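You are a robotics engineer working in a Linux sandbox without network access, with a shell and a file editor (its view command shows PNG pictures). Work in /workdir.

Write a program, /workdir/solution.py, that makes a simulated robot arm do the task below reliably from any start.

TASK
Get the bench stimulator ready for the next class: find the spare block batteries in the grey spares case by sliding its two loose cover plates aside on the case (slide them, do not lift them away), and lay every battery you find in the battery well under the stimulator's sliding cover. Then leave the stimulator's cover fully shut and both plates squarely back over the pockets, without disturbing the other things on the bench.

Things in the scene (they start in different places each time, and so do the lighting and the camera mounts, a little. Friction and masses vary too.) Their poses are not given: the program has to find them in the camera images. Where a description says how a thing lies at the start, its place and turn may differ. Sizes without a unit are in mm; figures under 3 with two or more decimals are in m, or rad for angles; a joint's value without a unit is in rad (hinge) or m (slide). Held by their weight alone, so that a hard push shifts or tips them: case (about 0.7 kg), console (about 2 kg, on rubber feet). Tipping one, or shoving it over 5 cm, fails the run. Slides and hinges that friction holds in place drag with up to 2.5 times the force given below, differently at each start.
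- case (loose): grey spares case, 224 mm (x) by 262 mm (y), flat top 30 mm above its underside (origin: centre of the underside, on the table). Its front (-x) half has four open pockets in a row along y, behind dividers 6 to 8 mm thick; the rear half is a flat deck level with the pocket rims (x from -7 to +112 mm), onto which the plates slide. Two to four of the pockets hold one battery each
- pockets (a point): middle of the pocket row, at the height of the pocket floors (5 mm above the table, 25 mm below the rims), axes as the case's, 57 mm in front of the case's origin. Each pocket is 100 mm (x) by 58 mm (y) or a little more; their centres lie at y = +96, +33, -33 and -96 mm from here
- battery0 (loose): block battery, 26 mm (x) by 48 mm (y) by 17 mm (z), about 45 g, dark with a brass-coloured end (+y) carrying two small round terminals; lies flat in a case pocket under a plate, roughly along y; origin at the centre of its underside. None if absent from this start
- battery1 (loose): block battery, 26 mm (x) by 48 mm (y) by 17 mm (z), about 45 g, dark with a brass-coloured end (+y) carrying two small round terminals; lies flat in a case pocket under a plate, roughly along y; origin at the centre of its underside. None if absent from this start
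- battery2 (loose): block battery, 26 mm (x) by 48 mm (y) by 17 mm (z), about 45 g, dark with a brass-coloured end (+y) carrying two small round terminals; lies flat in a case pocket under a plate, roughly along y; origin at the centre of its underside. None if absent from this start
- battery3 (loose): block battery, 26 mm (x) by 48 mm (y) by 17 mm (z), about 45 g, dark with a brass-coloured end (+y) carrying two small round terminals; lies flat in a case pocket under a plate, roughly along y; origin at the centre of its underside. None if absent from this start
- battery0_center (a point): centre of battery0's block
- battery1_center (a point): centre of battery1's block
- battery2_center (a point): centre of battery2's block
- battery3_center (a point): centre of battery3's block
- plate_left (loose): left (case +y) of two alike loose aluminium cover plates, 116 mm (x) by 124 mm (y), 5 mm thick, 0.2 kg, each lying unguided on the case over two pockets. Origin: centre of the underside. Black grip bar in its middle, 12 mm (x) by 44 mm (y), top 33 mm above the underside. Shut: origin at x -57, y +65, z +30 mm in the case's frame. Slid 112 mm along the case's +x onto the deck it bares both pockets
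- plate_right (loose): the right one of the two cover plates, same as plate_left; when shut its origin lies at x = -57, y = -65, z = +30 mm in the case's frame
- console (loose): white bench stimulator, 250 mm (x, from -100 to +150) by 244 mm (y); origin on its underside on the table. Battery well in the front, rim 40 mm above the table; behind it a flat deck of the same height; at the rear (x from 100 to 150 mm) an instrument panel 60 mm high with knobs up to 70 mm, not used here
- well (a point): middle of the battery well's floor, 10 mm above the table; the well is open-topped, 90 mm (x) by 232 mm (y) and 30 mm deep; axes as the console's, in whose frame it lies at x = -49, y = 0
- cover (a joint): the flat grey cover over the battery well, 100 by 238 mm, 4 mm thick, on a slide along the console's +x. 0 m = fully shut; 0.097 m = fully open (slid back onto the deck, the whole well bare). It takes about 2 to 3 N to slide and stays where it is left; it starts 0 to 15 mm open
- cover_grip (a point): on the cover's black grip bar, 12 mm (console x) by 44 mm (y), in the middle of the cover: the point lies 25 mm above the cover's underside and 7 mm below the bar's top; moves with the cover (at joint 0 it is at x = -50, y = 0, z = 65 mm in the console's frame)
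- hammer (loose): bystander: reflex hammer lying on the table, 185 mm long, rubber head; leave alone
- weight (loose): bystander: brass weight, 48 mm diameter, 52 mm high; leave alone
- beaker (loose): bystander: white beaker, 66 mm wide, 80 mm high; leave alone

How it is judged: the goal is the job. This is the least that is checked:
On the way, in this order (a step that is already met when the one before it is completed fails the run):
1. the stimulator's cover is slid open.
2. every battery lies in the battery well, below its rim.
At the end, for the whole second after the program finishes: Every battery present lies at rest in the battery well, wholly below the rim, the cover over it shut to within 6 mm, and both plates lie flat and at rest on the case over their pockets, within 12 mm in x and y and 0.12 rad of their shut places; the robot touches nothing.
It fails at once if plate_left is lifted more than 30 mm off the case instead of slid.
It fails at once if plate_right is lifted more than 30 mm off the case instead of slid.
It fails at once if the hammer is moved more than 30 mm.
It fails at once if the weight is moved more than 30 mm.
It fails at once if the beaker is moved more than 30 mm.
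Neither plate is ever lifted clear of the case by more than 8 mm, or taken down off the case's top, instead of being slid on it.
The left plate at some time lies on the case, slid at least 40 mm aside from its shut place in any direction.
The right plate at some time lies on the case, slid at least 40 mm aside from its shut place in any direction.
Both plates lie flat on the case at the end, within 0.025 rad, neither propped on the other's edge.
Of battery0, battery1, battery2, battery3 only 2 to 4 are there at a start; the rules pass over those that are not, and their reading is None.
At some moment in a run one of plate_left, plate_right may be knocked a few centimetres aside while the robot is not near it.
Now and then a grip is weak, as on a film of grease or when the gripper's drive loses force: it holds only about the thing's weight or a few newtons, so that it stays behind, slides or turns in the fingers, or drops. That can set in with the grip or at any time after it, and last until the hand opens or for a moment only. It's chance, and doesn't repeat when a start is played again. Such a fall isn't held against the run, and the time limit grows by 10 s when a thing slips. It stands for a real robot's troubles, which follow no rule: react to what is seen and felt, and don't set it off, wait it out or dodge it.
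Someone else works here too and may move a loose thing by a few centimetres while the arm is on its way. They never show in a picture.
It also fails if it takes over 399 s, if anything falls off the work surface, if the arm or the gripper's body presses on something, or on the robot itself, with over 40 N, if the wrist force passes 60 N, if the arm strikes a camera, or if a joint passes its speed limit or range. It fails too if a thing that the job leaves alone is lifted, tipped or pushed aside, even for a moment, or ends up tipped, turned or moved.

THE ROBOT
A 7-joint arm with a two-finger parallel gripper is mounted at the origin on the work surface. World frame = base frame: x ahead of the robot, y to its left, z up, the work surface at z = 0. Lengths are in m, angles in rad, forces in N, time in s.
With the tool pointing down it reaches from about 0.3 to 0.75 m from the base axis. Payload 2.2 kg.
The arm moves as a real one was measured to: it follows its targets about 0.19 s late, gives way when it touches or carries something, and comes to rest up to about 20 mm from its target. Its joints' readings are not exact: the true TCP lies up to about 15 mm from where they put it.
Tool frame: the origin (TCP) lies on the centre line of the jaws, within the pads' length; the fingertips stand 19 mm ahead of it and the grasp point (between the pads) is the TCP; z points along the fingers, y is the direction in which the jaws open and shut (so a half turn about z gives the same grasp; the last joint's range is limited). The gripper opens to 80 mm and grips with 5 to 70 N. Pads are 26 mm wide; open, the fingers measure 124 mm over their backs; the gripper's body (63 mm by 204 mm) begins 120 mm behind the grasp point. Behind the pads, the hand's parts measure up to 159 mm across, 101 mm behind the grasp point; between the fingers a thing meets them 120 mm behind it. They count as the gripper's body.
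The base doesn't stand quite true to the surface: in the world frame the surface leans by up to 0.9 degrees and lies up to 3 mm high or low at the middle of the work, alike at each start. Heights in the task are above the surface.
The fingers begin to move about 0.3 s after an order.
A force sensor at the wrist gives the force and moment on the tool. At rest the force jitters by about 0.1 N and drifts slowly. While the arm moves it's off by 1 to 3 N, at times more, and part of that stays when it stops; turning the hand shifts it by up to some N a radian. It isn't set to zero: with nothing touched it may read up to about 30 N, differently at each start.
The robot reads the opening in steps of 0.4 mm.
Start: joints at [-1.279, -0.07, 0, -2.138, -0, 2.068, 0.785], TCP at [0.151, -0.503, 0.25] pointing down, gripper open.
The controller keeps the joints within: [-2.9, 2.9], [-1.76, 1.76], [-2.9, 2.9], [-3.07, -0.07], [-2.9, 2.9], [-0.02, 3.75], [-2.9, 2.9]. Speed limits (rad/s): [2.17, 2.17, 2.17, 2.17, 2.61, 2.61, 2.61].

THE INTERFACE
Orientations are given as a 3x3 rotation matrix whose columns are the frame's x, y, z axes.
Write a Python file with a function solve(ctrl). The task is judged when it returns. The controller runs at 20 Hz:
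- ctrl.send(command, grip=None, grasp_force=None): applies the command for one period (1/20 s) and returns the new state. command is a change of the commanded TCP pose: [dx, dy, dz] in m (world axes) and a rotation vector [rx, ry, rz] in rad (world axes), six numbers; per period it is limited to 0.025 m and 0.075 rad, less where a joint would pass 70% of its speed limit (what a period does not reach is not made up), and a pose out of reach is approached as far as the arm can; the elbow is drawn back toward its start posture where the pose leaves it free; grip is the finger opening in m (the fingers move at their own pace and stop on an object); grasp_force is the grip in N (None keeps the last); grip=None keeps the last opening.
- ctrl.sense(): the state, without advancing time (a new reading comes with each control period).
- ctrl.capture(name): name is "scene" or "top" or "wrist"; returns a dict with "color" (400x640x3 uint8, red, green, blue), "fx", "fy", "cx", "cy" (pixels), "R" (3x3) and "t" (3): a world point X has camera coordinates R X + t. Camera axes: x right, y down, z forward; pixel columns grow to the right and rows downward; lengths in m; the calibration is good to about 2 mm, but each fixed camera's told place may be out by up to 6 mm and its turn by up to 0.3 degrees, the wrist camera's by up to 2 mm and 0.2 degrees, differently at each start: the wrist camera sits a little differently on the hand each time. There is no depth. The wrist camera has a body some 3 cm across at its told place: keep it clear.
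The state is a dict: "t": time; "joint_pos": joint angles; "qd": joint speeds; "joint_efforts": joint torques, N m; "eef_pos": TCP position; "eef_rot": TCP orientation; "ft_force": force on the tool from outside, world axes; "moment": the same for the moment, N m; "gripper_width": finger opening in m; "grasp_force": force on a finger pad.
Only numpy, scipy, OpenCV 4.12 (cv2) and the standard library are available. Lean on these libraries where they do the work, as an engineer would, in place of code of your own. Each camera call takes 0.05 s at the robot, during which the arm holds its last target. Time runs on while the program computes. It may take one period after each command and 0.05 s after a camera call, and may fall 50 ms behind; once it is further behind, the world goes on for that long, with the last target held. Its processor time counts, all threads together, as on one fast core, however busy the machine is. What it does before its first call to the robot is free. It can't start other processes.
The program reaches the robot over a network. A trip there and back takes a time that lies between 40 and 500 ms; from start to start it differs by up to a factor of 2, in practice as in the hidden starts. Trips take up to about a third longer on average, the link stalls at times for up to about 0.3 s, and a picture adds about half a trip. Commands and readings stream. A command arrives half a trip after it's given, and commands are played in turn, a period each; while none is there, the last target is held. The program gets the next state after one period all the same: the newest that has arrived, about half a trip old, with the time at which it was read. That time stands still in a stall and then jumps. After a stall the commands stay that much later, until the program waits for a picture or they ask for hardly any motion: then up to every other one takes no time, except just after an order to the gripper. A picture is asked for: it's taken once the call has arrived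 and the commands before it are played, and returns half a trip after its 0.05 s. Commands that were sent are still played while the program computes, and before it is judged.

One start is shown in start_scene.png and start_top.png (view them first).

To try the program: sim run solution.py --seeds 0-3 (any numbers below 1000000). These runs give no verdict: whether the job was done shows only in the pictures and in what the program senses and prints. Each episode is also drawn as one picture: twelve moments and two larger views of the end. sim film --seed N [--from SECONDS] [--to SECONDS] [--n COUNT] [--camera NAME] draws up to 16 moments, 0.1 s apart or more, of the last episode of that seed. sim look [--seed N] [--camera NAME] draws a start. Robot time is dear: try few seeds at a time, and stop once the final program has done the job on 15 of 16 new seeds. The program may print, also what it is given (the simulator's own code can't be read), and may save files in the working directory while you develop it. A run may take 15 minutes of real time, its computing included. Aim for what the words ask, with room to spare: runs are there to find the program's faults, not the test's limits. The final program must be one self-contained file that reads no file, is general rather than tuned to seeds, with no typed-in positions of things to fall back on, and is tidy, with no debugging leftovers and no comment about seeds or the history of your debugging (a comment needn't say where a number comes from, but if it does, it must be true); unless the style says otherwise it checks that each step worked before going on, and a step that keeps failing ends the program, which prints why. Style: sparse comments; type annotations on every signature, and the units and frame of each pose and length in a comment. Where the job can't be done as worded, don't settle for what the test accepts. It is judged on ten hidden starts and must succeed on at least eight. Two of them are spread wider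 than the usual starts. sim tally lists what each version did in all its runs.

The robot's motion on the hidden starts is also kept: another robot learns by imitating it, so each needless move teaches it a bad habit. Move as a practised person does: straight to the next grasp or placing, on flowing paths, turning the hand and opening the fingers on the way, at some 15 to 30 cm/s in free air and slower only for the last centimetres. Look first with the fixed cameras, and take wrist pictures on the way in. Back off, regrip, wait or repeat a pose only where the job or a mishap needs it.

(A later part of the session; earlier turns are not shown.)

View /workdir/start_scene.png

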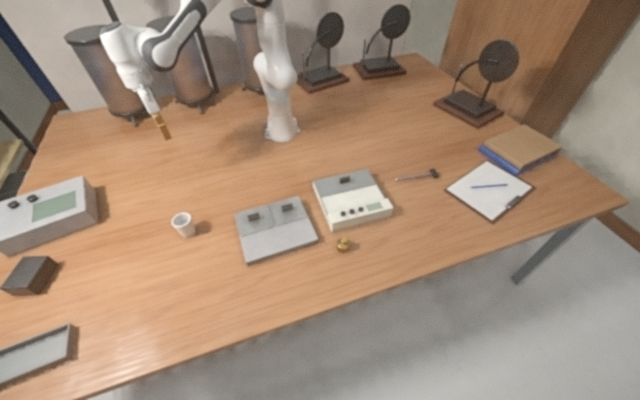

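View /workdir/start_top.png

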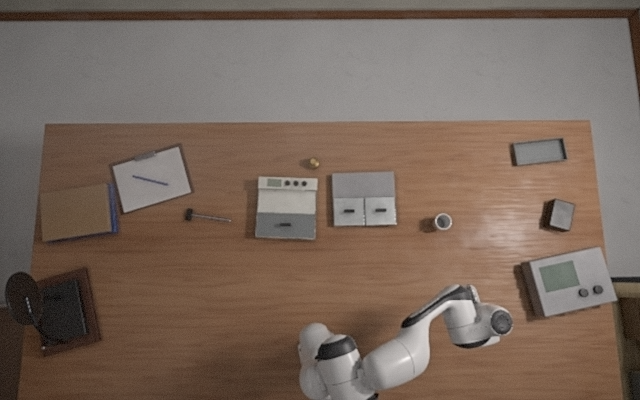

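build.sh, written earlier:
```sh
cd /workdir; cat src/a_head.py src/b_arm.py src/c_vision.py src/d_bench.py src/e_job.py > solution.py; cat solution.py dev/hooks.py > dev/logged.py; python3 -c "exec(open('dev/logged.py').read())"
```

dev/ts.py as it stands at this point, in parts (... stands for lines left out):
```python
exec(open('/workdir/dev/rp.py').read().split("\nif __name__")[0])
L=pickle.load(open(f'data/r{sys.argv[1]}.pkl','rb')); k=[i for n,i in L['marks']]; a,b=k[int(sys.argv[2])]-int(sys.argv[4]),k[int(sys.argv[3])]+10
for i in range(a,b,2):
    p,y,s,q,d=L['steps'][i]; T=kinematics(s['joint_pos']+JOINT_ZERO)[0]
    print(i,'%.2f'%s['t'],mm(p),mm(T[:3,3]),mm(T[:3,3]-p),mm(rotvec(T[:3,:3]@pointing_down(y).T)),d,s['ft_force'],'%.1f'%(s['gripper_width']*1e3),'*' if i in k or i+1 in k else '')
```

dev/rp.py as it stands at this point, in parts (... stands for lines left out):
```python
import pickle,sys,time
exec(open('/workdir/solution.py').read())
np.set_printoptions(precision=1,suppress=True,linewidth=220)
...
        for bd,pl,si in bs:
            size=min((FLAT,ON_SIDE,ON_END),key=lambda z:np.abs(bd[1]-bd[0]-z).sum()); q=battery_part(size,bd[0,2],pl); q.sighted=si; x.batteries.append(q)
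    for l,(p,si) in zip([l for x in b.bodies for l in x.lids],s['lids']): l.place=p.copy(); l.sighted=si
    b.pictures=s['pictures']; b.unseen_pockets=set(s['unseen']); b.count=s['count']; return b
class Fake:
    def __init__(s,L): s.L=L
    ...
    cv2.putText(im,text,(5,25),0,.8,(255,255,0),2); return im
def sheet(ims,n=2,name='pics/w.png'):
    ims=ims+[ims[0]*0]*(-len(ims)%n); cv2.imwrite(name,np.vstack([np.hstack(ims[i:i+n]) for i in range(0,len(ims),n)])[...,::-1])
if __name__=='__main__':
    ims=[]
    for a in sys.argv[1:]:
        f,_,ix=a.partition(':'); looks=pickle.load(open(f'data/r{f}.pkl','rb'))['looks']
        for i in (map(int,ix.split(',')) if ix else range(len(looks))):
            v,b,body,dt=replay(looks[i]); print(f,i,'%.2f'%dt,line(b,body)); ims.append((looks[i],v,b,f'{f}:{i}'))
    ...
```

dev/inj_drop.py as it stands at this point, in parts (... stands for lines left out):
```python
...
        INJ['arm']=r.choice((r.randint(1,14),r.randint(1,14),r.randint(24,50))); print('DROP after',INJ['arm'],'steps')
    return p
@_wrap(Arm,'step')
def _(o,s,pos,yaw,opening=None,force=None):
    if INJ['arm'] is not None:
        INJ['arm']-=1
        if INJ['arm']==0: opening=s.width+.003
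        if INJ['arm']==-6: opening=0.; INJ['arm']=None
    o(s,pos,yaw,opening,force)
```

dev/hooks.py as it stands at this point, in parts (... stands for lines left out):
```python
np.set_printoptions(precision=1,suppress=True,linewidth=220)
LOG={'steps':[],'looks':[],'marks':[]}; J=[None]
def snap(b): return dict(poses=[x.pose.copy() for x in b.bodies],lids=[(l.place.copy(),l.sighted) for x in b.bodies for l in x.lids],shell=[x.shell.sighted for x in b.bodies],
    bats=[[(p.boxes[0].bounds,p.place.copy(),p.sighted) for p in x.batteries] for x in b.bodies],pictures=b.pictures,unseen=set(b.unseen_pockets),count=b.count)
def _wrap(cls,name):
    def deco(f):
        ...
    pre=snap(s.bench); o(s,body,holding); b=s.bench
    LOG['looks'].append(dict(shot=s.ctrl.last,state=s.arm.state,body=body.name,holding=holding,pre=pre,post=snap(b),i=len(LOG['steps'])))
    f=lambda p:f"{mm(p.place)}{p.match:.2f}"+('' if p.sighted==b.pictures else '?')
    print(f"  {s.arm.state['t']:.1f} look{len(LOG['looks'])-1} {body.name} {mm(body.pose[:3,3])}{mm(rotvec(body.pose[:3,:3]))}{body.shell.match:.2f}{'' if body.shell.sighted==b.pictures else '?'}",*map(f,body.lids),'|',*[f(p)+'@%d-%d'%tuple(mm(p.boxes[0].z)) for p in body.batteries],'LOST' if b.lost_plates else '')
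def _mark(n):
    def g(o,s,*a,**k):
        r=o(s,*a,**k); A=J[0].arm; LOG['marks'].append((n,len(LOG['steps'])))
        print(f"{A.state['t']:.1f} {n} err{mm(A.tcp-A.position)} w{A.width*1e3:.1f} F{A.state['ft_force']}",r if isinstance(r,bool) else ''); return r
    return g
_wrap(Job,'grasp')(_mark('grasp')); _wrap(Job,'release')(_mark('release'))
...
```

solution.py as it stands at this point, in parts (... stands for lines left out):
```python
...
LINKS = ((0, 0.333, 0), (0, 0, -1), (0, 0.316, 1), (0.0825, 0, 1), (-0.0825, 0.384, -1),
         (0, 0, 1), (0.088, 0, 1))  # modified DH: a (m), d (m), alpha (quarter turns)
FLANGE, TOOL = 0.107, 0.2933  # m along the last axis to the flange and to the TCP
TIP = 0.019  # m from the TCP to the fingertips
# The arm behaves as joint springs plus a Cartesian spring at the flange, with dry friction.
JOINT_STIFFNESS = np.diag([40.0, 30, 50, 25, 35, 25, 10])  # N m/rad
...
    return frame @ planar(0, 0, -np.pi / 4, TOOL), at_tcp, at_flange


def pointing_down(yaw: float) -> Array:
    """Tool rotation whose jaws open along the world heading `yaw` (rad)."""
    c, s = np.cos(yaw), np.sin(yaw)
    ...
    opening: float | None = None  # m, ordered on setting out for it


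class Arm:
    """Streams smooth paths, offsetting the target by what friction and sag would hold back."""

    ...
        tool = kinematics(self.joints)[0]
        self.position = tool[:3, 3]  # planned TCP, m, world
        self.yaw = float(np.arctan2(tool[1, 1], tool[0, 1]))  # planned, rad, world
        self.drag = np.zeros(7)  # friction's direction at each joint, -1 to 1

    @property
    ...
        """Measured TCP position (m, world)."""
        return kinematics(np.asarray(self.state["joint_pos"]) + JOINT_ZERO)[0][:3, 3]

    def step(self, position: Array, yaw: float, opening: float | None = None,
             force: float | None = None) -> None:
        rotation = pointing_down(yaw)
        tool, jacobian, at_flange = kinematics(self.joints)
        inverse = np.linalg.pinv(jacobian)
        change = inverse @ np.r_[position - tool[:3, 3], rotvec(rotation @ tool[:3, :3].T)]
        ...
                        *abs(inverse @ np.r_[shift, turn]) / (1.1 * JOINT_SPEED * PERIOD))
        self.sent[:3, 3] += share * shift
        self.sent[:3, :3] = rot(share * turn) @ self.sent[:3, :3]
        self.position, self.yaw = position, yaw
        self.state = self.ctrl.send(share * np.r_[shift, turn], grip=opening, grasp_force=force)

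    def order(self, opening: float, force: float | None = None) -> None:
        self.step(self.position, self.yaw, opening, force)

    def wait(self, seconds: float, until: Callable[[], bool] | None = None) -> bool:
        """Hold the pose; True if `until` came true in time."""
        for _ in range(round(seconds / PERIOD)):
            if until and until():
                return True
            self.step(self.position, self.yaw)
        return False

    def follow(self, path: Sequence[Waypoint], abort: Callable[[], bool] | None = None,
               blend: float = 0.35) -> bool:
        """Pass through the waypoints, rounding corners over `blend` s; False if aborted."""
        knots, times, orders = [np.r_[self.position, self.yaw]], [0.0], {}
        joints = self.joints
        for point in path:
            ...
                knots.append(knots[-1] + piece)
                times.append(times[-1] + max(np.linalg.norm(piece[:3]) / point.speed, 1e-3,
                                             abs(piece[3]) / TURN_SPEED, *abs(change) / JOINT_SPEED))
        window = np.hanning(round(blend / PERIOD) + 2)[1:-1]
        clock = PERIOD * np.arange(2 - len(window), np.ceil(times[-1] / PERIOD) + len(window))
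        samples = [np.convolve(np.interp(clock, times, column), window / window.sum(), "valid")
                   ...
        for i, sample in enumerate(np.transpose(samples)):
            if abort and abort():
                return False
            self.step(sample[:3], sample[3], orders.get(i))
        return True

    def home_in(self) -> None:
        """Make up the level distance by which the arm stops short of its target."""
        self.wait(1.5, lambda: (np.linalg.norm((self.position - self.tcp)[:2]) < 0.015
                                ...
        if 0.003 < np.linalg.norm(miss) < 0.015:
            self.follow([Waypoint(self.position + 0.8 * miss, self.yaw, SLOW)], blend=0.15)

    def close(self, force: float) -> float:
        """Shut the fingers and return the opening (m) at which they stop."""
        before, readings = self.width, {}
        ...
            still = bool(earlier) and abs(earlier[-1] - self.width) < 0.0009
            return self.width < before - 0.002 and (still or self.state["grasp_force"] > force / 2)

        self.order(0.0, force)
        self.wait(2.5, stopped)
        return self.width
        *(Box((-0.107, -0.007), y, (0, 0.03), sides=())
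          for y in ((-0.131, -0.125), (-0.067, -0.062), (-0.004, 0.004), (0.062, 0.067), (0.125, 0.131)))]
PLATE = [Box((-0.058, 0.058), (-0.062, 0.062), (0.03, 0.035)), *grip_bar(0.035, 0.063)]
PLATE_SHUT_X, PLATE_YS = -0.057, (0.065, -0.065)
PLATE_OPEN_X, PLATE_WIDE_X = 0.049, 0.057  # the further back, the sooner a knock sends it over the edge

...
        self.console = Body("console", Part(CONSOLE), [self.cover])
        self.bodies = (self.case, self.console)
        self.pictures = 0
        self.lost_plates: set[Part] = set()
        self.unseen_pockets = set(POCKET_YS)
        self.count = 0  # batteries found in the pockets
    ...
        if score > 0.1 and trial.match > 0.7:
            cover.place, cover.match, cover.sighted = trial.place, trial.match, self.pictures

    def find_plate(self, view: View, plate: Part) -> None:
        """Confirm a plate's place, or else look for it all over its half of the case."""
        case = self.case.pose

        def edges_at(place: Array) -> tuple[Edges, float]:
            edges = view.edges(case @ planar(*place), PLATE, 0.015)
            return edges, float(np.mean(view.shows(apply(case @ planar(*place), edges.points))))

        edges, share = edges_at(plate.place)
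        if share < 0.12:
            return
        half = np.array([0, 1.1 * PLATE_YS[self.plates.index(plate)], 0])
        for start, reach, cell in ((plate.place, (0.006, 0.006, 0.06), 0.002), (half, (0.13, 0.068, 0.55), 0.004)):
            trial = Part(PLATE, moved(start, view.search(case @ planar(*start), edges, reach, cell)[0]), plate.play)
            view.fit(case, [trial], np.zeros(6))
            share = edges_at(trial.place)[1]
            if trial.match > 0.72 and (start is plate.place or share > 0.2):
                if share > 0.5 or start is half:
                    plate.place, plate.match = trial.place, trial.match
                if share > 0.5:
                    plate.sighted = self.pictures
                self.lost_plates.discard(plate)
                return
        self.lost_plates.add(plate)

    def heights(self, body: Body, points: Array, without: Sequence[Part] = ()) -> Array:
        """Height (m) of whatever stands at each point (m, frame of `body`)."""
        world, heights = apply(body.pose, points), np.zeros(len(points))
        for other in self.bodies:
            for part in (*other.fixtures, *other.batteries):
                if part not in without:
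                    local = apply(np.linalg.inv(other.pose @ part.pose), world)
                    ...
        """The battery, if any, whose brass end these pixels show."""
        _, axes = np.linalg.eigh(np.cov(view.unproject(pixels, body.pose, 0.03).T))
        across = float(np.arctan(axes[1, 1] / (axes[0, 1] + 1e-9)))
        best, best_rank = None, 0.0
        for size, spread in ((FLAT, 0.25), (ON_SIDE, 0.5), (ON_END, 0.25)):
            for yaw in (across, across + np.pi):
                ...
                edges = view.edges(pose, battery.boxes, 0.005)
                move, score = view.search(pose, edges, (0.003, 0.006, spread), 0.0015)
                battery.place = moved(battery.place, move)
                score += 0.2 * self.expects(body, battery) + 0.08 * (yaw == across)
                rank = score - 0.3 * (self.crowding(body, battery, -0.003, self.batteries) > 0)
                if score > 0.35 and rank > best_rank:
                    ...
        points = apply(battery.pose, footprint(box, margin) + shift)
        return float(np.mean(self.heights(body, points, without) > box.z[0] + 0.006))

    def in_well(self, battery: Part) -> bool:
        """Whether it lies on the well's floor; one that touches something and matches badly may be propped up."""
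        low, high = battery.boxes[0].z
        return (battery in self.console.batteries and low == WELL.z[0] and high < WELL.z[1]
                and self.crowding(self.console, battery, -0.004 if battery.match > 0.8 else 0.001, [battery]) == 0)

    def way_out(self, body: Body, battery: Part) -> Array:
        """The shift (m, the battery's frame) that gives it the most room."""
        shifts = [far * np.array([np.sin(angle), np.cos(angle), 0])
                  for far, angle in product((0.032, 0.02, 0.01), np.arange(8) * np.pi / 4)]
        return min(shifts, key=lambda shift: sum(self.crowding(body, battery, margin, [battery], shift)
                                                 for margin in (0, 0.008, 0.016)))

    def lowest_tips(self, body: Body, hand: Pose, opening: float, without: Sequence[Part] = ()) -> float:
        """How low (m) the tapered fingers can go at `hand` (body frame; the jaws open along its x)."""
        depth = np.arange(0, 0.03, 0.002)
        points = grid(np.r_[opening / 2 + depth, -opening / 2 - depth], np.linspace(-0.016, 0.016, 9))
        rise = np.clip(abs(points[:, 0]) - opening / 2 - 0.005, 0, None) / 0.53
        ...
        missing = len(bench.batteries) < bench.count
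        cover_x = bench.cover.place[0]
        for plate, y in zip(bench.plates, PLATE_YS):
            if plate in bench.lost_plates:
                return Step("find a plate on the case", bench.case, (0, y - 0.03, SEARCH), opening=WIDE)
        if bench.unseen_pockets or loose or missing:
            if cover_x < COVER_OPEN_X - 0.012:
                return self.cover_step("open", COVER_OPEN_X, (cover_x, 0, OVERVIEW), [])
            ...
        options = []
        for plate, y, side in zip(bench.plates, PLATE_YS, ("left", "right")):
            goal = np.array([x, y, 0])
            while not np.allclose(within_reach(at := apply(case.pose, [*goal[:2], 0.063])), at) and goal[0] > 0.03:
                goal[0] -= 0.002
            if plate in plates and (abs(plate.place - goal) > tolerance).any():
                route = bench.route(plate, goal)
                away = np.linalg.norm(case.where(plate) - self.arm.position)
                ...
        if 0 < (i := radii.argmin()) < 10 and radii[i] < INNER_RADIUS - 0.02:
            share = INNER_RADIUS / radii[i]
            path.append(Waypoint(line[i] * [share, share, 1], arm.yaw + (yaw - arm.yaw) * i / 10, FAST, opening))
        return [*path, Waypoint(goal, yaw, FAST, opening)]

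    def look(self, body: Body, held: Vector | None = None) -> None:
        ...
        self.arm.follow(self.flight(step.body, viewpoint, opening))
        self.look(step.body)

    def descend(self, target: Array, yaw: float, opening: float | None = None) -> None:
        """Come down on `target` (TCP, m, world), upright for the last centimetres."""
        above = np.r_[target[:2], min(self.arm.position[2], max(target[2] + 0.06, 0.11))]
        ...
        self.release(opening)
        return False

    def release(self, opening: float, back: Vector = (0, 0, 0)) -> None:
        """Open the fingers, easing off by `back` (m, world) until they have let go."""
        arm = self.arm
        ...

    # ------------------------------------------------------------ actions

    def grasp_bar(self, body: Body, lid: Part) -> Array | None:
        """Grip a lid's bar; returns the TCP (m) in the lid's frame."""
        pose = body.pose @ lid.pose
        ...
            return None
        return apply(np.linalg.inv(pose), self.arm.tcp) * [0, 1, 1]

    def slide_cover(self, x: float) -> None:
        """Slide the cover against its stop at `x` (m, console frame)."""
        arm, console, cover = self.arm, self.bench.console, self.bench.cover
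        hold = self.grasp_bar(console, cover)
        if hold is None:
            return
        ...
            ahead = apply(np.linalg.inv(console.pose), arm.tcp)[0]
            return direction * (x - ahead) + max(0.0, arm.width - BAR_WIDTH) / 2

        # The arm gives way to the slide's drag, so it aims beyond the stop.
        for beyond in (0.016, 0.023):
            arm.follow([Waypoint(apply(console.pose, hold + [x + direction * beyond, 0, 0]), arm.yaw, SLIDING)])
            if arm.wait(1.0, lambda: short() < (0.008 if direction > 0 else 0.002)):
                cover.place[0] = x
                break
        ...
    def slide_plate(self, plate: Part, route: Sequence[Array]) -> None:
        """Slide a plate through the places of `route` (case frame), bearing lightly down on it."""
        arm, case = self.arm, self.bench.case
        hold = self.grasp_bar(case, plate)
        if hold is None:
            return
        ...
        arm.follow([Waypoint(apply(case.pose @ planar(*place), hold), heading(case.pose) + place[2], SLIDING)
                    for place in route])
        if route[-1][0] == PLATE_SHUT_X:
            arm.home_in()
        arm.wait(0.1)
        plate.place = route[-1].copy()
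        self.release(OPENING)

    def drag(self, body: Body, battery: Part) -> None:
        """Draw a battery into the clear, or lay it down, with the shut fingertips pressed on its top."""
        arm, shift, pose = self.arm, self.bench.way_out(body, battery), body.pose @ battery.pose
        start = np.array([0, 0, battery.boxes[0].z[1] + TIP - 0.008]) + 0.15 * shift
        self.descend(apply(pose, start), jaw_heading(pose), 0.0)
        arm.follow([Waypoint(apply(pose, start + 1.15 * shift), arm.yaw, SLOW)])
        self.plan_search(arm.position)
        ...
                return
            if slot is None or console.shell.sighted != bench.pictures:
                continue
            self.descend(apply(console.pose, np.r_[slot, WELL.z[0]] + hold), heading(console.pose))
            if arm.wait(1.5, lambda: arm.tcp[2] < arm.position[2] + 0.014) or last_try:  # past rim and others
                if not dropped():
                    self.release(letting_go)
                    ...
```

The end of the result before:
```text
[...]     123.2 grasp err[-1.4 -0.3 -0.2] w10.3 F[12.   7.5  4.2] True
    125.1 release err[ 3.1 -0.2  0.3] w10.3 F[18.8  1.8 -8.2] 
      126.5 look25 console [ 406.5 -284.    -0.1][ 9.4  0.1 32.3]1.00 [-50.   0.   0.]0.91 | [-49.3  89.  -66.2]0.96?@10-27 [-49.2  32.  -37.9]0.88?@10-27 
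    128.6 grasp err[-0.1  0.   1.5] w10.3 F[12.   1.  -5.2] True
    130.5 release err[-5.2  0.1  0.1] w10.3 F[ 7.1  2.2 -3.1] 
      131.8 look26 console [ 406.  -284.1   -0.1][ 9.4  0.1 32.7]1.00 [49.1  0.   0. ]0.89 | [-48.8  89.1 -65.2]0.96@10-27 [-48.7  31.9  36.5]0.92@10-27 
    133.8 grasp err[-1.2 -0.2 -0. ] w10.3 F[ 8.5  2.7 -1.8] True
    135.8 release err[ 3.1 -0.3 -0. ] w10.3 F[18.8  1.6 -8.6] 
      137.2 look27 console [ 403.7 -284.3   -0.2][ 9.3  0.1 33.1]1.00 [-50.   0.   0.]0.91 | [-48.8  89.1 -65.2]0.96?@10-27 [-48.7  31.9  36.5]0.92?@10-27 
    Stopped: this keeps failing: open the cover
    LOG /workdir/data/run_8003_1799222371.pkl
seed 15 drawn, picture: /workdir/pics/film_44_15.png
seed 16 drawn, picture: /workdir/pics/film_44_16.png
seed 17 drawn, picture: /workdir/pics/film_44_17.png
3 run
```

```bash
cd /workdir && export OMP_NUM_THREADS=1 && python3 dev/rp.py 15d:4,5,6,8,9,12
```

View /workdir/pics/w.png

```text
15d 4 0.17 console [ 507.4 -187.2    0.3][  9.5   0.3 -47. ]0.57 [47.  0.  0.]0.00? | [-92.7 172.6 -35.3]0.95@0-26
15d 5 0.26 console [ 507.4 -187.2    0.3][  9.5   0.3 -47. ]0.27? [47.  0.  0.]0.00? | [-94.7 173.4 -38.8]0.85@0-26
15d 6 0.11 console [ 508.2 -187.     0.4][  9.5   0.3 -47. ]0.67 [47.  0.  0.]0.00? |
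15d 8 0.14 console [ 507.9 -185.7    0.4][  9.5   0.3 -46.4]0.79 [48.1  0.   0. ]0.94 | [-47.6  81.8   8.4]0.71@10-27
15d 9 0.54 case [529.6 322.2   4.8][   9.7    0.6 -139.2]0.81 [47.2 63.2  4.6]0.97 [ 46.7 -64.5  -4.7]0.00? | [-48.6  35.5 106.8]1.00@5-22 [-51.4 -33.8 -89.8]1.00@5-22
15d 12 0.19 case [529.2 321.4   4.9][   9.7    0.6 -139.4]1.00 [47.2 63.2  4.6]0.00? [ 46.7 -64.5  -4.7]0.00? | [-47.5  34.   90. ]0.00?@5-22 [-51.3 -32.2 -93.8]1.00@5-22
```

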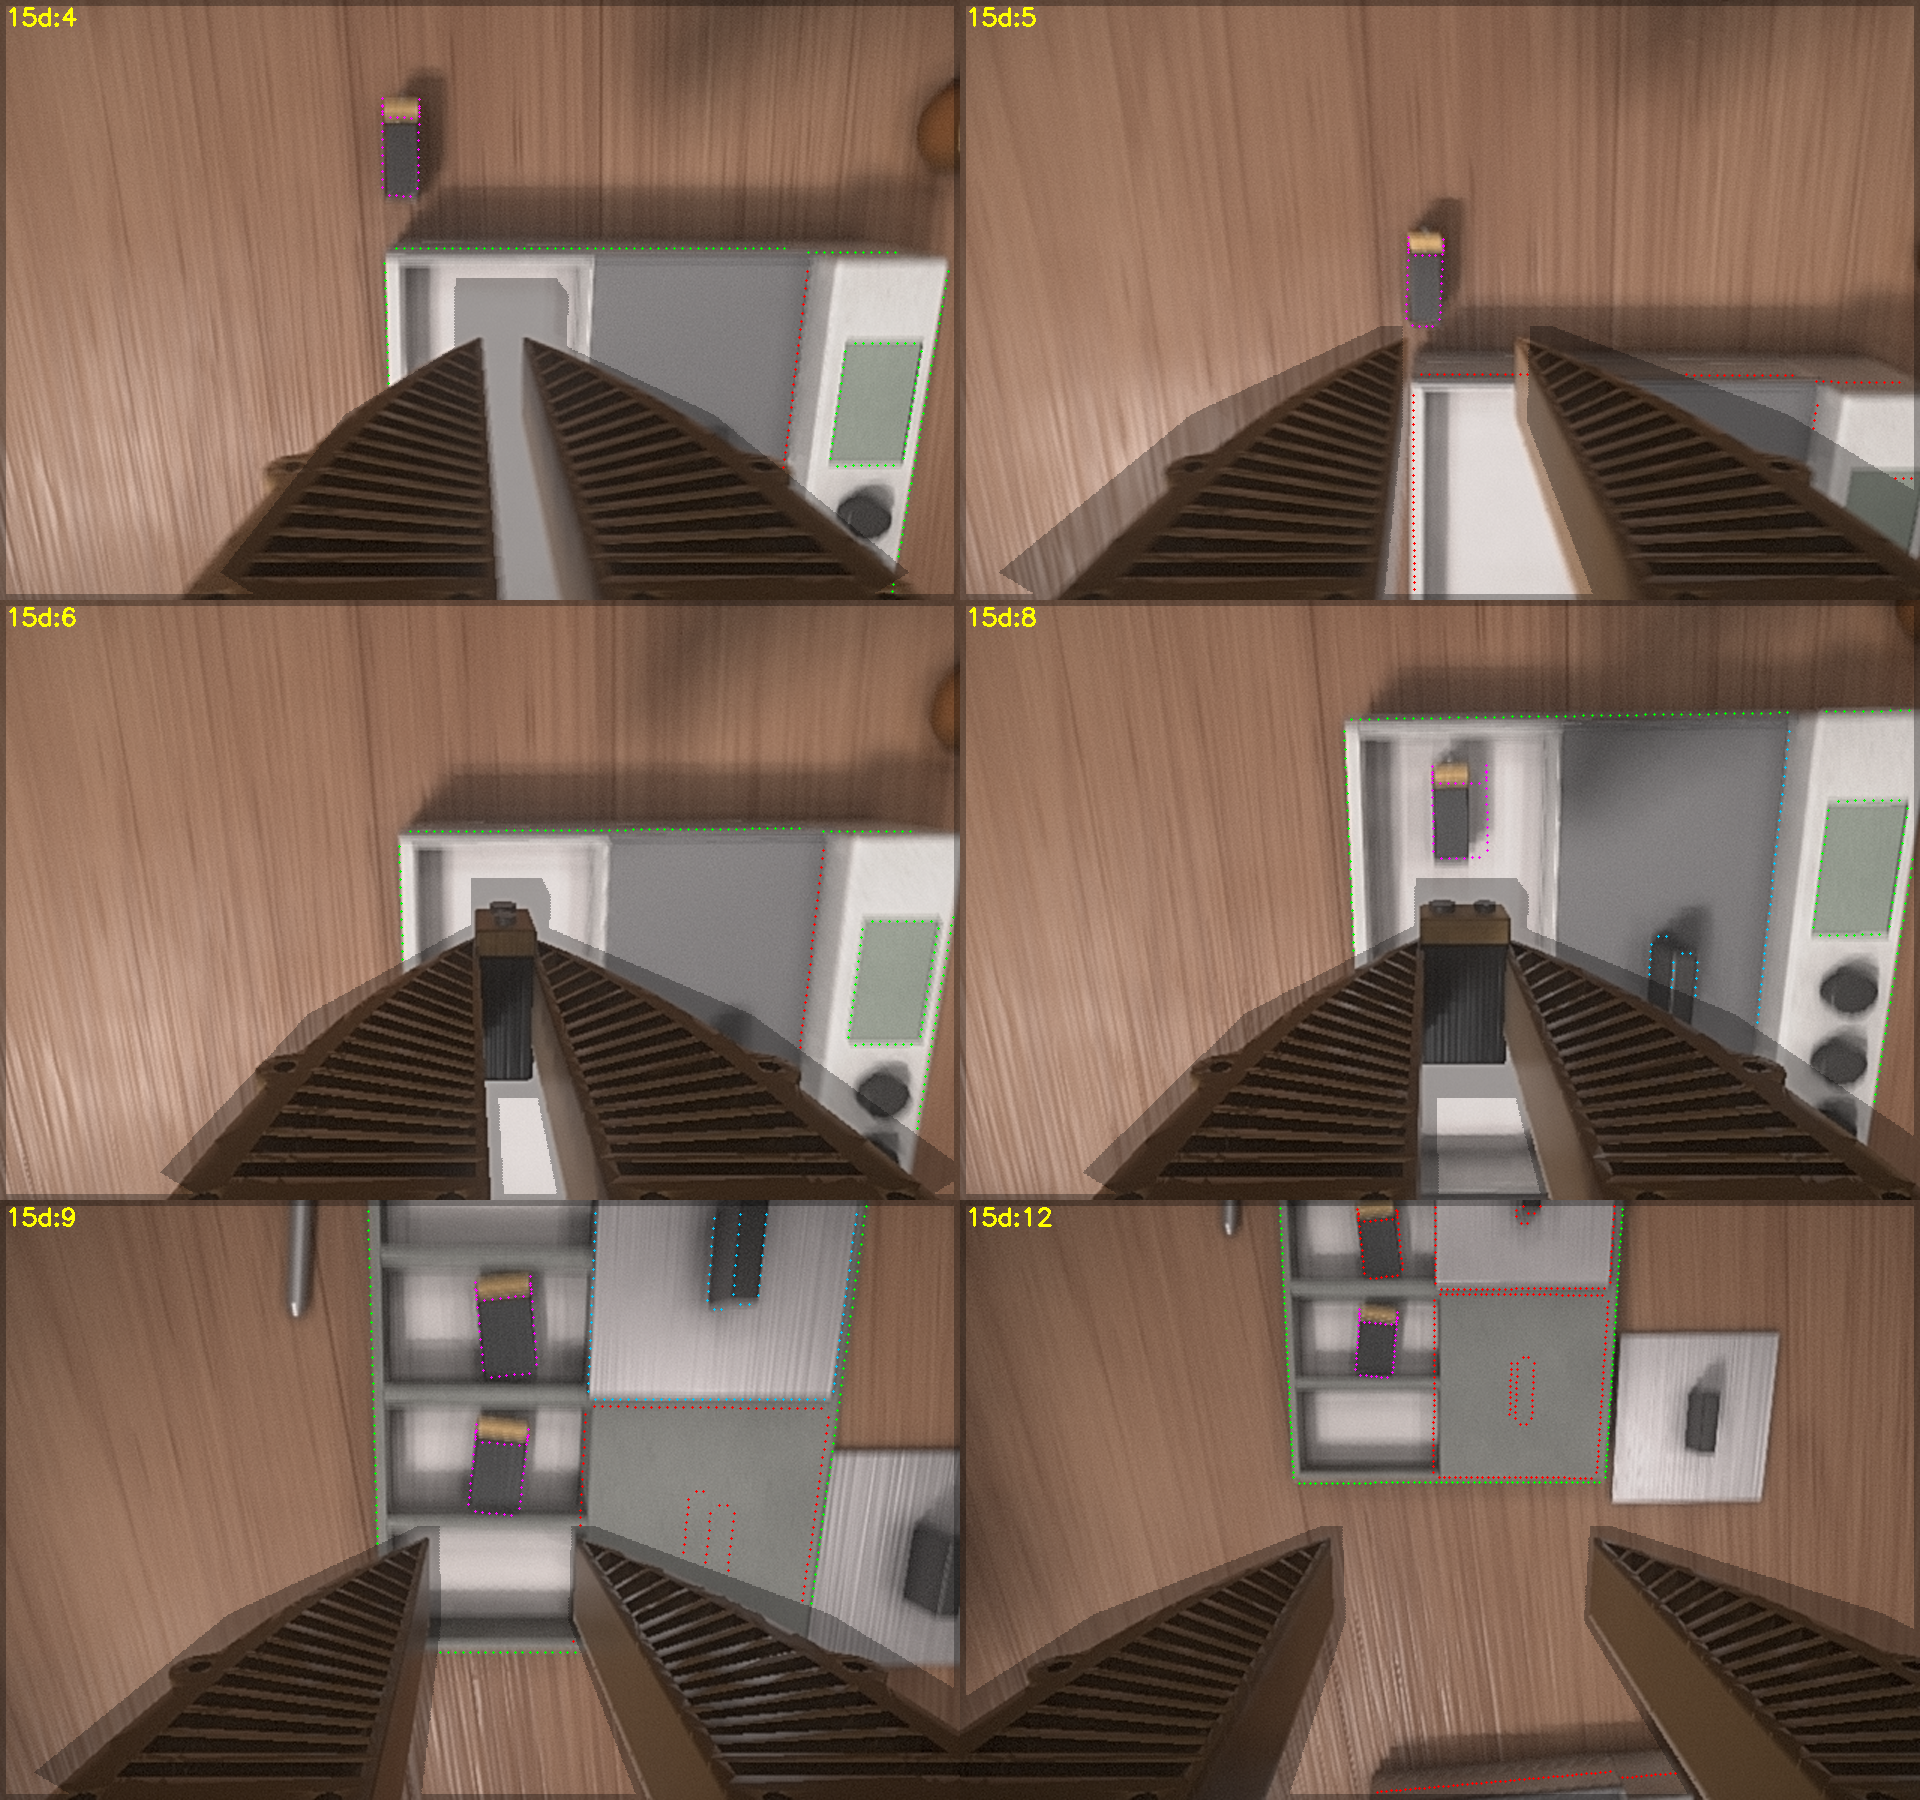

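```bash
cd /workdir && export OMP_NUM_THREADS=1 && cat > dev/pk.py <<'E'
exec(open('/workdir/dev/rp.py').read().split("\nif __name__")[0])
for f in sys.argv[1:]:
    L=pickle.load(open(f'data/r{f}.pkl','rb')); F=np.array([s[2]['ft_force'] for s in L['steps']]); d=F-np.median(F,0); n=np.linalg.norm(d,axis=1)
    last=-99
    for i in np.flatnonzero((n>7)&(n==cv2.dilate(n[:,None],np.ones((21,1)))[:,0])):
        if i-last>10:
            s=L['steps'][i][2]; print(f,i,'%.2f'%s['t'],d[i],mm(kinematics(s['joint_pos']+JOINT_ZERO)[0][:3,3]),'w%.1f'%(s['gripper_width']*1e3),[(a,k-i) for a,k in L['marks'] if abs(k-i)<30])
        last=i
E
python3 dev/pk.py 15d 14d 13d 16d | head -40
```

```text
15d 103 6.00 [-6.6  0.1 -2.5] [ 474.4 -181.8   72.5] w10.3 [('grasp', np.int64(-14)), ('release', np.int64(21))]
15d 696 39.18 [-8.5  2.7 29.5] [ 458.7 -155.5   44.7] w22.3 [('release', np.int64(10))]
14d 133 7.72 [-8.6  0.4  3.8] [566.7 199.   75.5] w10.3 [('release', np.int64(7))]
14d 1370 78.47 [ 5.3  0.3 -5.1] [466.2 192.8  73.9] w10.3 [('release', np.int64(6))]
13d 128 7.59 [-8.2  1.6  6.1] [578.8  80.6  75.6] w10.3 [('grasp', np.int64(-29)), ('release', np.int64(7))]
16d 124 7.01 [-6.7 -0.4  4.1] [527.1 137.   76.6] w10.3 [('grasp', np.int64(-28)), ('release', np.int64(7))]
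16d 991 54.95 [ 5.2  0.8 -9.3] [428.4 126.8  75.3] w10.3 [('grasp', np.int64(-28)), ('release', np.int64(9))]
16d 1082 59.88 [-9.2 -1.1  4.4] [523.7 137.5  77.2] w10.3 [('grasp', np.int64(-27)), ('release', np.int64(8))]
16d 1140 63.15 [-10.   -0.1  10.3] [524.2 137.5  74.7] w12.7 [('grasp', np.int64(2))]
16d 1172 64.73 [ 6.   1.  -6.6] [424.1 127.4  74.7] w10.3 [('release', np.int64(6))]
16d 1260 69.53 [-9.3  0.3  8.2] [522.4 137.1  77.2] w10.3 [('grasp', np.int64(-27)), ('release', np.int64(9))]
16d 1348 74.36 [ 5.   1.2 -8.8] [424.  126.8  75.6] w10.3 [('grasp', np.int64(-28)), ('release', np.int64(8))]
16d 1438 79.22 [-6.4 -0.8  2.8] [521.2 137.1  77. ] w10.3 [('grasp', np.int64(-28)), ('release', np.int64(6))]
16d 1495 82.53 [-3.2 -1.1  8.7] [520.7 137.3  76.7] w10.3 [('grasp', np.int64(1))]
16d 1523 83.92 [  6.3  -0.2 -10.4] [423.2 127.4  77. ] w10.3 [('grasp', np.int64(-27)), ('release', np.int64(9))]
16d 1671 92.10 [-9.8 -0.5 10.1] [517.6 137.4  75. ] w12.0 [('grasp', np.int64(2))]
16d 1700 93.56 [  9.5   0.1 -10. ] [419.2 127.4  75.1] w10.3 [('grasp', np.int64(-27)), ('release', np.int64(9))]
16d 1794 98.59 [-9.7 -1.   8. ] [513.6 136.8  77. ] w10.3 [('release', np.int64(7))]
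16d 1851 101.97 [-10.4  -0.5  10.1] [513.6 136.9  74.7] w12.0 [('grasp', np.int64(2))]
16d 1881 103.46 [ 5.2  1.  -9.2] [415.2 127.1  75. ] w10.3 [('grasp', np.int64(-28)), ('release', np.int64(8))]
16d 1971 108.33 [-7.6 -0.5  6.2] [511.7 136.5  77. ] w10.3 [('grasp', np.int64(-28)), ('release', np.int64(7))]
16d 2057 113.10 [  9.9  -0.3 -10. ] [413.5 126.5  75.9] w10.3 [('grasp', np.int64(-27)), ('release', np.int64(9))]
```

```bash
cd /workdir && export OMP_NUM_THREADS=1 && cp -r src /tmp/src_v5 && python3 - <<'E'
exec(open('dev/ed.py').read())
# ---- arm: lean
between(A,"def pointing_down(","class Arm:",'''def tool_rotation(yaw: float, lean: float) -> Array:
    """Pointing down with the jaws' axis at the world heading `yaw`, then leant about that axis (rad)."""
    c, s = np.cos(yaw), np.sin(yaw)
    return np.array([[-s, c, 0], [c, s, 0], [0, 0, -1.0]]) @ rot([0, lean, 0])


def within_reach(position: Array, yaw: float = 0.0, lean: float = 0.0) -> Array:
    """The TCP position (m, world), drawn toward the base if the elbow would stretch out."""
    wrist = position - TOOL * tool_rotation(yaw, lean)[:, 2]
    limit = LINKS[6][0] + np.sqrt(STRETCH ** 2 - (wrist[2] - LINKS[0][1]) ** 2)
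    return position - max(0.0, 1 - limit / np.hypot(*wrist[:2])) * wrist * [1, 1, 0]


def least_lean(positions: Sequence[Array], yaw: float) -> float:
    """The smallest lean (rad) that brings the TCP positions (m, world) as near to reach as any."""
    return min(sorted(np.linspace(-0.5, 0.5, 21), key=abs),
               key=lambda lean: sum(np.linalg.norm(within_reach(p, yaw, lean) - p) for p in positions))


@dataclass
class Waypoint:
    position: Array  # TCP, m, world
    yaw: float  # heading of the jaws' axis, rad, world
    speed: float  # m/s on the way there
    opening: float | None = None  # m, ordered on setting out for it
    lean: float | None = None  # rad about the jaws' axis; None keeps it


''')
sub(A,"TIP = 0.019 ","STRETCH = 0.699  # m from shoulder to wrist with the elbow still a little bent\nTIP = 0.019 ")
sub(A,"        self.drag = np.zeros(7)","        self.lean = 0.0  # planned, rad\n        self.drag = np.zeros(7)")
sub(A,'''    def step(self, position: Array, yaw: float, opening: float | None = None,
             force: float | None = None) -> None:
        rotation = pointing_down(yaw)
''','''    def step(self, opening: float | None = None, force: float | None = None) -> None:
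        """Send the planned pose for one period."""
        position, rotation = self.position, tool_rotation(self.yaw, self.lean)
''')
sub(A,"        self.position, self.yaw = position, yaw\n","")
sub(A,'''    def order(self, opening: float, force: float | None = None) -> None:
        self.step(self.position, self.yaw, opening, force)

''','')
sub(A,"self.step(self.position, self.yaw)","self.step()")
sub(A,"self.order(0.0, force)","self.step(0.0, force)")
between(A,"        knots, times, orders =","        window = np.hanning",'''        knots, times, orders = [np.r_[self.position, self.yaw, self.lean]], [0.0], {}
        joints = self.joints
        for point in path:
            if point.opening is not None:
                orders[int(times[-1] / PERIOD)] = point.opening
            angles = point.yaw, knots[-1][4] if point.lean is None else point.lean
            leg = np.r_[within_reach(point.position, *angles), angles] - knots[-1]
            pieces = 1 + int(max(np.linalg.norm(leg[:3]) / 0.03, np.linalg.norm(leg[3:]) / 0.3))
            for _ in range(pieces):
                knots.append(knots[-1] + leg / pieces)
                shift = leg[:3] / pieces
                turn = rotvec(tool_rotation(*knots[-1][3:]) @ tool_rotation(*knots[-2][3:]).T)
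                change = np.linalg.pinv(kinematics(joints)[1]) @ np.r_[shift, turn]
                joints = joints + change
                times.append(times[-1] + max(np.linalg.norm(shift) / point.speed, np.linalg.norm(turn) / TURN_SPEED,
                                             *abs(change) / JOINT_SPEED, 1e-3))
''')
sub(A,"            self.step(sample[:3], sample[3], orders.get(i))","            self.position, self.yaw, self.lean = sample[:3], sample[3], sample[4]\n            self.step(orders.get(i))")
between(A,"    def home_in(","    def close(",'''    def home_in(self, axes: Vector) -> None:
        """Make up what the arm stops short of its target by, along the world axes marked 1."""
        self.wait(1.5, lambda: (np.linalg.norm(self.position - self.tcp) < 0.015
                                and np.abs(self.state["qd"]).max() < 0.04))
        miss = (self.position - self.tcp) * axes
        if 0.003 < np.linalg.norm(miss) < 0.015:
            self.follow([Waypoint(self.position + 0.8 * miss, self.yaw, SLOW)], blend=0.15)

''')
# ---- bench
sub(B,"PLATE_SHUT_X, PLATE_YS =","FALLEN_PLATE = [Box((-0.058, 0.058), (-0.062, 0.062), (0, 0.005)), *grip_bar(0.005, 0.033)]\nPLATE_SHUT_X, PLATE_YS =")
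sub(B,"self.lost_plates: set[Part] = set()","self.lost_plates: Counter[Part] = Counter()  # pictures in a row that missed them")
between(B,"    def find_plate(","    def heights(",'''    def find_plate(self, view: View, plate: Part) -> None:
        """Confirm a plate's place, or else look all over its half of the case, and then round that."""
        case = self.case.pose

        def edges_of(part: Part) -> tuple[Edges, float]:
            edges = view.edges(case @ part.pose, part.boxes, 0.015)
            return edges, float(np.mean(view.shows(apply(case @ part.pose, edges.points))))

        if edges_of(plate)[1] < 0.12 and plate not in self.lost_plates:
            return
        y = 1.1 * PLATE_YS[self.plates.index(plate)]
        attempts = [(plate, (0.006, 0.006, 0.06), 0.002), (Part(PLATE, np.array([0, y, 0])), (0.13, 0.068, 0.55), 0.004)]
        if plate in self.lost_plates:
            attempts += [(Part(FALLEN_PLATE, np.array([x, 1.5 * y, 0])), (0.045, 0.1, 0.55), 0.004) for x in (0.2, -0.2)]
            attempts.append((Part(FALLEN_PLATE, np.array([0, 3 * y, 0])), (0.16, 0.045, 0.55), 0.004))
        for start, reach, cell in attempts:
            move = view.search(case @ start.pose, edges_of(start)[0], reach, cell)[0]
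            trial = Part(start.boxes, moved(start.place, move), plate.play)
            view.fit(case, [trial], np.zeros(6))
            share = edges_of(trial)[1]
            if trial.match > 0.72 and share > (0.1 if start is plate else 0.2 if start.boxes is PLATE else 0.5):
                if share > 0.5 or start is not plate:
                    plate.boxes, plate.place, plate.match = trial.boxes, trial.place, trial.match
                if share > 0.5:
                    plate.sighted = self.pictures
                del self.lost_plates[plate]
                return
        self.lost_plates[plate] += 1

''')
between(B,"                score += 0.2 * self.expects","        if best:\n",'''                sunk = self.crowding(body, battery, -0.003, self.batteries) > 0
                rank = score + 0.08 * (yaw == across) + 0.05 * (size == FLAT) - 0.3 * sunk
                if score > (0.1 if self.expects(body, battery) else 0.3) and rank > best_rank:
                    best, best_rank = battery, rank
            if best_rank > 0.85:
                break
''')
sub(B,"best, best_rank = None, 0.0","best, best_rank = None, -1.0")
between(B,"    def in_well(","    def lowest_tips(",'''    def in_well(self, battery: Part) -> bool:
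        """Whether it lies on the well's floor; one that touches something and matches badly may be propped up."""
        low, high = battery.boxes[0].z
        margin = -0.004 if battery.match > 0.8 else 0.001
        return (battery in self.console.batteries and low == WELL.z[0] and high < WELL.z[1]
                and self.crowding(self.console, battery, margin, [battery, self.cover]) == 0)

    def way_out(self, body: Body, battery: Part) -> Array:
        """The shift (m, the battery's frame) that gives it the most room without running it into anything."""
        crowding = partial(self.crowding, body, battery, without=[battery])
        shifts = [far * np.array([np.sin(angle), np.cos(angle), 0])
                  for far, angle in product((0.032, 0.022, 0.012), np.arange(16) * np.pi / 8)]
        return min(shifts, key=lambda shift: sum(20 * crowding(0, shift=share * shift) for share in (0.5, 1))
                   + sum(crowding(margin, shift=shift) for margin in (0.008, 0.016, 0.024)))

''')
# ---- job
sub(J,'''            if plate in bench.lost_plates:
                return Step("find a plate on the case", bench.case, (0, y - 0.03, SEARCH), opening=WIDE)
''','''            if misses := bench.lost_plates[plate]:
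                outer = misses % 4 == 3
                return Step("find a plate", bench.case, (0, y * (1 + 2 * outer) - 0.05, SEARCH), opening=WIDE)
            if plate.boxes is FALLEN_PLATE:
                return Step("put a fallen plate back", bench.case, (*plate.place[:2], LOOK), [plate],
                            partial(self.put_back, plate, y), WIDE)
''')
sub(J,'''            while not np.allclose(within_reach(at := apply(case.pose, [*goal[:2], 0.063])), at) and goal[0] > 0.03:
                goal[0] -= 0.002
''','')
sub(J,"Waypoint(goal, yaw, FAST, opening)]","Waypoint(goal, yaw, FAST, opening, lean=0.0)]")
between(J,"    def descend(","    def release(",'''    def descent(self, target: Array, yaw: float, opening: float | None = None, lean: float = 0.0) -> list[Waypoint]:
        """Down on `target` (TCP, m, world), upright for the last centimetres."""
        above = np.r_[target[:2], min(self.arm.position[2], max(target[2] + 0.06, 0.11))]
        return [Waypoint(above, yaw, FAST, opening, lean), Waypoint(target + [0, 0, 0.02], yaw, BRISK),
                Waypoint(target, yaw, SLOW)]

    def grasp(self, hand: Pose, opening: float, widths: tuple[float, float], then: Sequence[Array] = ()) -> bool:
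        """Grip with the fingertips at `hand` (world; jaws along its x), expecting a width (m) in a range.

        The hand leans if that is needed to reach the grasp and the TCP positions `then` (m, world).
        """
        arm, target, yaw = self.arm, apply(hand, [0, 0, TIP]), jaw_heading(hand)
        lean = least_lean([target + [0, 0, 0.03], *then], yaw)
        target[2] += 0.008 * abs(lean)  # a pad's corner dips
        arm.follow(self.descent(target, yaw, opening, lean))
        if widths[0] < arm.close(GRIP_FORCE) < widths[1] and arm.tcp[2] < target[2] + 0.009:
            return True
        self.release(opening)
        return False

''')
between(J,"    def grasp_bar(","    def slide_cover(",'''    def grasp_bar(self, body: Body, lid: Part, goal: Vector) -> Array | None:
        """Grip a lid's bar so as to take it to `goal` (x, y in m, body frame); returns the TCP (m, lid frame)."""
        pose, tips = body.pose @ lid.pose, lid.boxes[1].z[1] - BAR_GRIP
        if not self.grasp(pose @ planar(0, 0, 0, tips), OPENING, (0.008, 0.016), [apply(body.pose, [*goal, tips + TIP])]):
            return None
        return apply(np.linalg.inv(pose), self.arm.tcp) * [0, 1, 1]

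''')
sub(J,"self.grasp_bar(console, cover)","self.grasp_bar(console, cover, (x + 0.02, 0))")
sub(J,"self.grasp_bar(case, plate)","self.grasp_bar(case, plate, route[-1][:2])")
between(J,"        # The arm gives way to the slide's drag","            if arm.wait(1.0",'''        def past_stop(by: float, speed: float) -> Waypoint:
            return Waypoint(apply(console.pose, hold + [x + direction * by, 0, 0]), arm.yaw, speed)

        # The arm gives way to the slide's drag, so it aims beyond the stop, and meets it slowly.
        lead_in = [past_stop(-0.002, SLIDING)]
        for beyond in (0.015, 0.023):
            arm.follow([*lead_in, past_stop(beyond, 0.04)])
            lead_in = []
''')
sub(J,"arm.home_in()","arm.home_in((1, 1, 0))")
sub(J,"self.descend(apply(pose, start), jaw_heading(pose), 0.0)","arm.follow(self.descent(apply(pose, start), jaw_heading(pose), 0.0))")
sub(J,'''            self.descend(apply(console.pose, np.r_[slot, WELL.z[0]] + hold), heading(console.pose))
''','''            if not arm.follow(self.descent(apply(console.pose, np.r_[slot, WELL.z[0]] + hold), heading(console.pose)),
                              dropped):
                return
''')
sub(J,'''    def drag(self''','''    def put_back(self, plate: Part, y: float) -> None:
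        """Set a plate that was knocked off back on the case at `y` (m), lifting it only just over the edge."""
        arm, case, pose = self.arm, self.bench.case, self.bench.case.pose @ plate.pose
        if not self.grasp(pose @ planar(0, 0, np.pi / 2, plate.boxes[1].z[1] - BAR_GRIP), WIDE, (0.036, 0.048)):
            return
        hold, yaw = apply(np.linalg.inv(pose), arm.tcp), arm.yaw - plate.place[2]
        goal = np.array([np.clip(plate.place[0], PLATE_SHUT_X, PLATE_OPEN_X), y, 0])
        outward = (plate.place - goal) / np.linalg.norm((plate.place - goal)[:2]) * [1, 1, 0]
        lifted = apply(case.pose @ planar(*(plate.place + 0.005 * outward), 0.035), hold)
        arm.follow([Waypoint(lifted, arm.yaw, SLOW)])
        arm.home_in((0, 0, 1))
        over, down = (apply(case.pose @ planar(*goal, z), hold) for z in (0.035, 0.028))
        arm.follow([Waypoint(over + arm.position - lifted, yaw, SLOW), Waypoint(down, yaw, SLOW)])
        plate.boxes, plate.place = PLATE, goal
        self.release(WIDE)

    def drag(self''')
E
sed -i 's/o(s,\*a,\*\*k); LOG\[.steps.\].append((s.position,s.yaw,s.state,s.joints,s.drag))/o(s,*a,**k); LOG["steps"].append((s.position,s.yaw,s.state,s.joints,s.drag))/' dev/hooks.py
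python3 - <<'E'
import re
p='/workdir/dev/inj_drop.py'; t=open(p).read()
t=t.replace("def _(o,s,pos,yaw,opening=None,force=None)","def _(o,s,opening=None,force=None)").replace("o(s,pos,yaw,opening,force)","o(s,opening,force)"); open(p,'w').write(t)
p='/workdir/dev/ts.py'; t=open(p).read(); open(p,'w').write(t.replace("pointing_down(y)","tool_rotation(y,0)"))
p='/workdir/dev/hooks.py'; t=open(p).read()
t=t.replace("pictures=b.pictures,","pictures=b.pictures,lost=[b.lost_plates[p] for p in b.plates],fallen=[p.boxes is FALLEN_PLATE for p in b.plates],").replace("'LOST' if b.lost_plates else ''","'LOST' if b.lost_plates else '','FALLEN' if any(p.boxes is FALLEN_PLATE for p in b.plates) else ''")
t=t.replace("w{A.width*1e3:.1f}","w{A.width*1e3:.1f}{' lean%.2f'%A.lean if abs(A.lean)>1e-6 else ''}")
open(p,'w').write(t)
p='/workdir/dev/rp.py'; t=open(p).read()
t=t.replace("    b.pictures=s['pictures'];","""    for q,n,fa in zip(b.plates,s.get('lost',(0,0)),s.get('fallen',(0,0))):
        if n or os.environ.get('LOST'): b.lost_plates[q]=n or 1
        if fa: q.boxes=FALLEN_PLATE
    b.pictures=s['pictures'];""").replace("import pickle,sys,time","import pickle,sys,time,os")
open(p,'w').write(t)
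E
bash dev/build.sh; LOST=1 python3 dev/rp.py 12:4,5,6,7,12 15d:9,10,11,12,13,8; for f in 2 3 6 7 8 9 10 11 12 13d 14d 15d 16d 17d; do python3 dev/rp.py $f; done > /tmp/all.txt; grep -c . /tmp/all.txt; grep -E '\][01]\.[0-9]+@(5-31|10-36|5-53|10-58|[346][0-9]-)|\]0\.[0-7][0-9]@' /tmp/all.txt | sed 's/\[[^|]*|/|/'; sort -k3 -n -r /tmp/all.txt | head -5 | cut -c1-30
```

```text
12 4 0.84 case [ 637.4 -238.3   -0.8][  9.7   0.5 -99.8]0.61 [179.8  79.2   1.7]1.00 [ 53. -65.   0.]0.00? | [ -48.3   33.5 -174.2]0.96@5-22 [-48.8  95.1  68.2]0.96@5-22 [-48.7 -33.1 -14. ]1.00@5-22
12 5 0.91 case [ 636.4 -237.3   -0.7][  9.7   0.5 -99.5]0.85 [181.4  79.7  -0. ]1.00 [ 53. -65.   0.]0.00? | [-47.6  95.2  70.4]1.00@5-22 [ -47.1   33.7 -147.2]1.00@5-22 [-47.4 -33.  -47.1]1.00@5-22
12 6 0.40 case [ 636.5 -237.    -0.7][  9.7   0.5 -99.7]0.88 [181.6  79.3  -1.4]1.00 [ 54.9 -65.2   0.4]0.92 | [-46.9  94.9  81.7]0.96@5-22 [ -46.5   33.  -172.3]0.96@5-22 [-46.7 -34.2 -56. ]1.00@5-22 [-60.6 -96.  135.5]1.00@5-22
12 7 0.38 case [ 635.9 -237.5   -0.6][  9.7   0.5 -99.8]0.75 [180.9  79.1  -2.4]1.00 [ 54.1 -65.7  -2.9]0.74 | [-60.6 -96.  135.5]0.00?@5-22 [-47.3  93.9  42.6]1.00@5-22 [ -47.    33.  -129.8]1.00@5-22 [-47.1 -34.  -19.5]0.92@5-22
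12 12 0.36 case [ 636.4 -238.9   -0.4][   9.6    0.5 -100.8]0.97 [181.5  80.9   1.2]1.00 [ 54.6 -63.8  -1.9]0.88 | [-60.3 -96.2  83.7]0.00?@5-22 [-47.1  96.3  87.4]0.96@5-22 [ -46.7   34.7 -173.7]1.00@5-22 [-46.7 -32.3 -48.8]1.00@5-22
15d 9 0.81 case [529.6 322.2   4.8][   9.7    0.6 -139.2]0.81 [47.2 63.2  4.6]0.97 [ 46.7 -64.5  -4.7]0.00? | [-48.6  35.5 106.8]1.00@5-22 [-51.4 -33.8 -89.8]1.00@5-22
15d 10 0.33 case [529.9 321.4   4.8][   9.7    0.6 -139.2]0.57 [47.2 63.2  4.6]0.00? [184.1 -91.6   8.6]0.95 | [-47.5  34.   90. ]0.92@5-22 [ -50.1  -34.4 -107.6]0.96@5-22
15d 11 0.35 case [529.7 320.7   4.9][   9.7    0.6 -139.3]0.78 [47.2 63.2  4.6]0.00? [183.4 -91.6  12.8]1.00 | [-47.5  34.   90. ]0.00?@5-22 [-50.5 -34.7 -98.1]1.00@5-22
15d 12 0.31 case [529.2 321.4   4.9][   9.7    0.6 -139.4]1.00 [47.2 63.2  4.6]0.00? [182.2 -88.3  12. ]0.97 | [-47.5  34.   90. ]0.00?@5-22 [-51.3 -32.2 -93.8]1.00@5-22
15d 13 0.30 case [530.  320.4   4.9][   9.7    0.6 -139.4]1.00 [47.2 63.2  4.6]0.00? [181.3 -90.9  13. ]0.98 | [-47.5  34.   90. ]0.00?@5-22 [-50.8 -34.6 -92.3]1.00@5-22
15d 8 0.09 console [ 507.9 -185.7    0.4][  9.5   0.3 -46.4]0.79 [48.1  0.   0. ]0.94 | [-52.1  82.8   4.5]0.90@10-36
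262
7 7 0.19 case | [ -59.4  -95.7 -186.6]0.00?@5-22 [-58.3 -32.9  80.9]0.00?@5-22 [-52.7  97.8 -87.8]0.80@5-31
13d 6 0.08 console | [-84.8  83.1   3. ]1.00@10-36
13d 7 0.10 console | [-49.  28.   0.]0.00?@10-27 [-84.9  83.   -1.2]1.00@10-36
13d 8 0.09 console | [-49.  28.   0.]0.00?@10-27 [-84.8  82.7  -4.7]1.00@10-36
13d 9 0.11 console | [-84.8  83.    2.6]1.00@10-36 [-49.5  26.4  -0. ]1.00@10-27
13d 10 0.11 console | [-84.9  83.1 -12.5]1.00@10-36 [-49.7  26.3  -7.4]1.00@10-27
13d 11 0.17 console | [-84.7  83.2  -2. ]1.00@10-36 [-49.5  26.6  -3.9]1.00@10-27
13d 12 0.12 console | [-84.9  83.2  -7.5]1.00@10-36 [-49.7  26.5  -7.2]1.00@10-27
13d 13 0.13 console | [-84.9  83.    0.3]1.00@10-36 [-49.9  26.6  -6.9]1.00@10-27
13d 14 0.19 console | [-84.7  83.2  -2.6]1.00@10-36 [-49.4  26.8 -32.9]1.00@10-27
13d 15 0.21 console | [-84.9  83.1 -13.8]1.00@10-36 [-49.6  26.5  -5.2]1.00@10-27
13d 16 0.18 console | [-85.   83.4 -11.2]1.00@10-36 [-49.9  26.8 -15.8]1.00@10-27
13d 17 0.15 console | [-84.7  83.5 -13.8]1.00@10-36 [-49.4  27.   -7.3]1.00@10-27
13d 18 0.11 console | [-84.8  83.1 -17.1]1.00@10-36 [-49.4  26.6 -27.3]1.00@10-27
13d 19 0.11 console | [-85.   82.8  -3. ]1.00@10-36 [-49.9  26.  -15.1]1.00@10-27
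13d 20 0.11 console | [-84.8  83.3   3.3]1.00@10-36 [-49.5  26.9  -7.8]1.00@10-27
15d 8 0.17 console | [-52.1  82.8   4.5]0.90@10-36
16d 13 0.14 console | [-52.  -84.7  -8.4]0.00?@10-27 [-74.9  56.5 -71.8]0.65@10-36 [-55.  -29.2   8.2]1.00@10-27
9 7 0.95 case [ 608.3 -294.9  
8 3 0.82 case [499.  219.6   3
15d 20 0.48 case [529.8 319.6 
12 14 0.46 case [ 636.6 -237.7
15d 9 0.43 case [529.6 322.2
```

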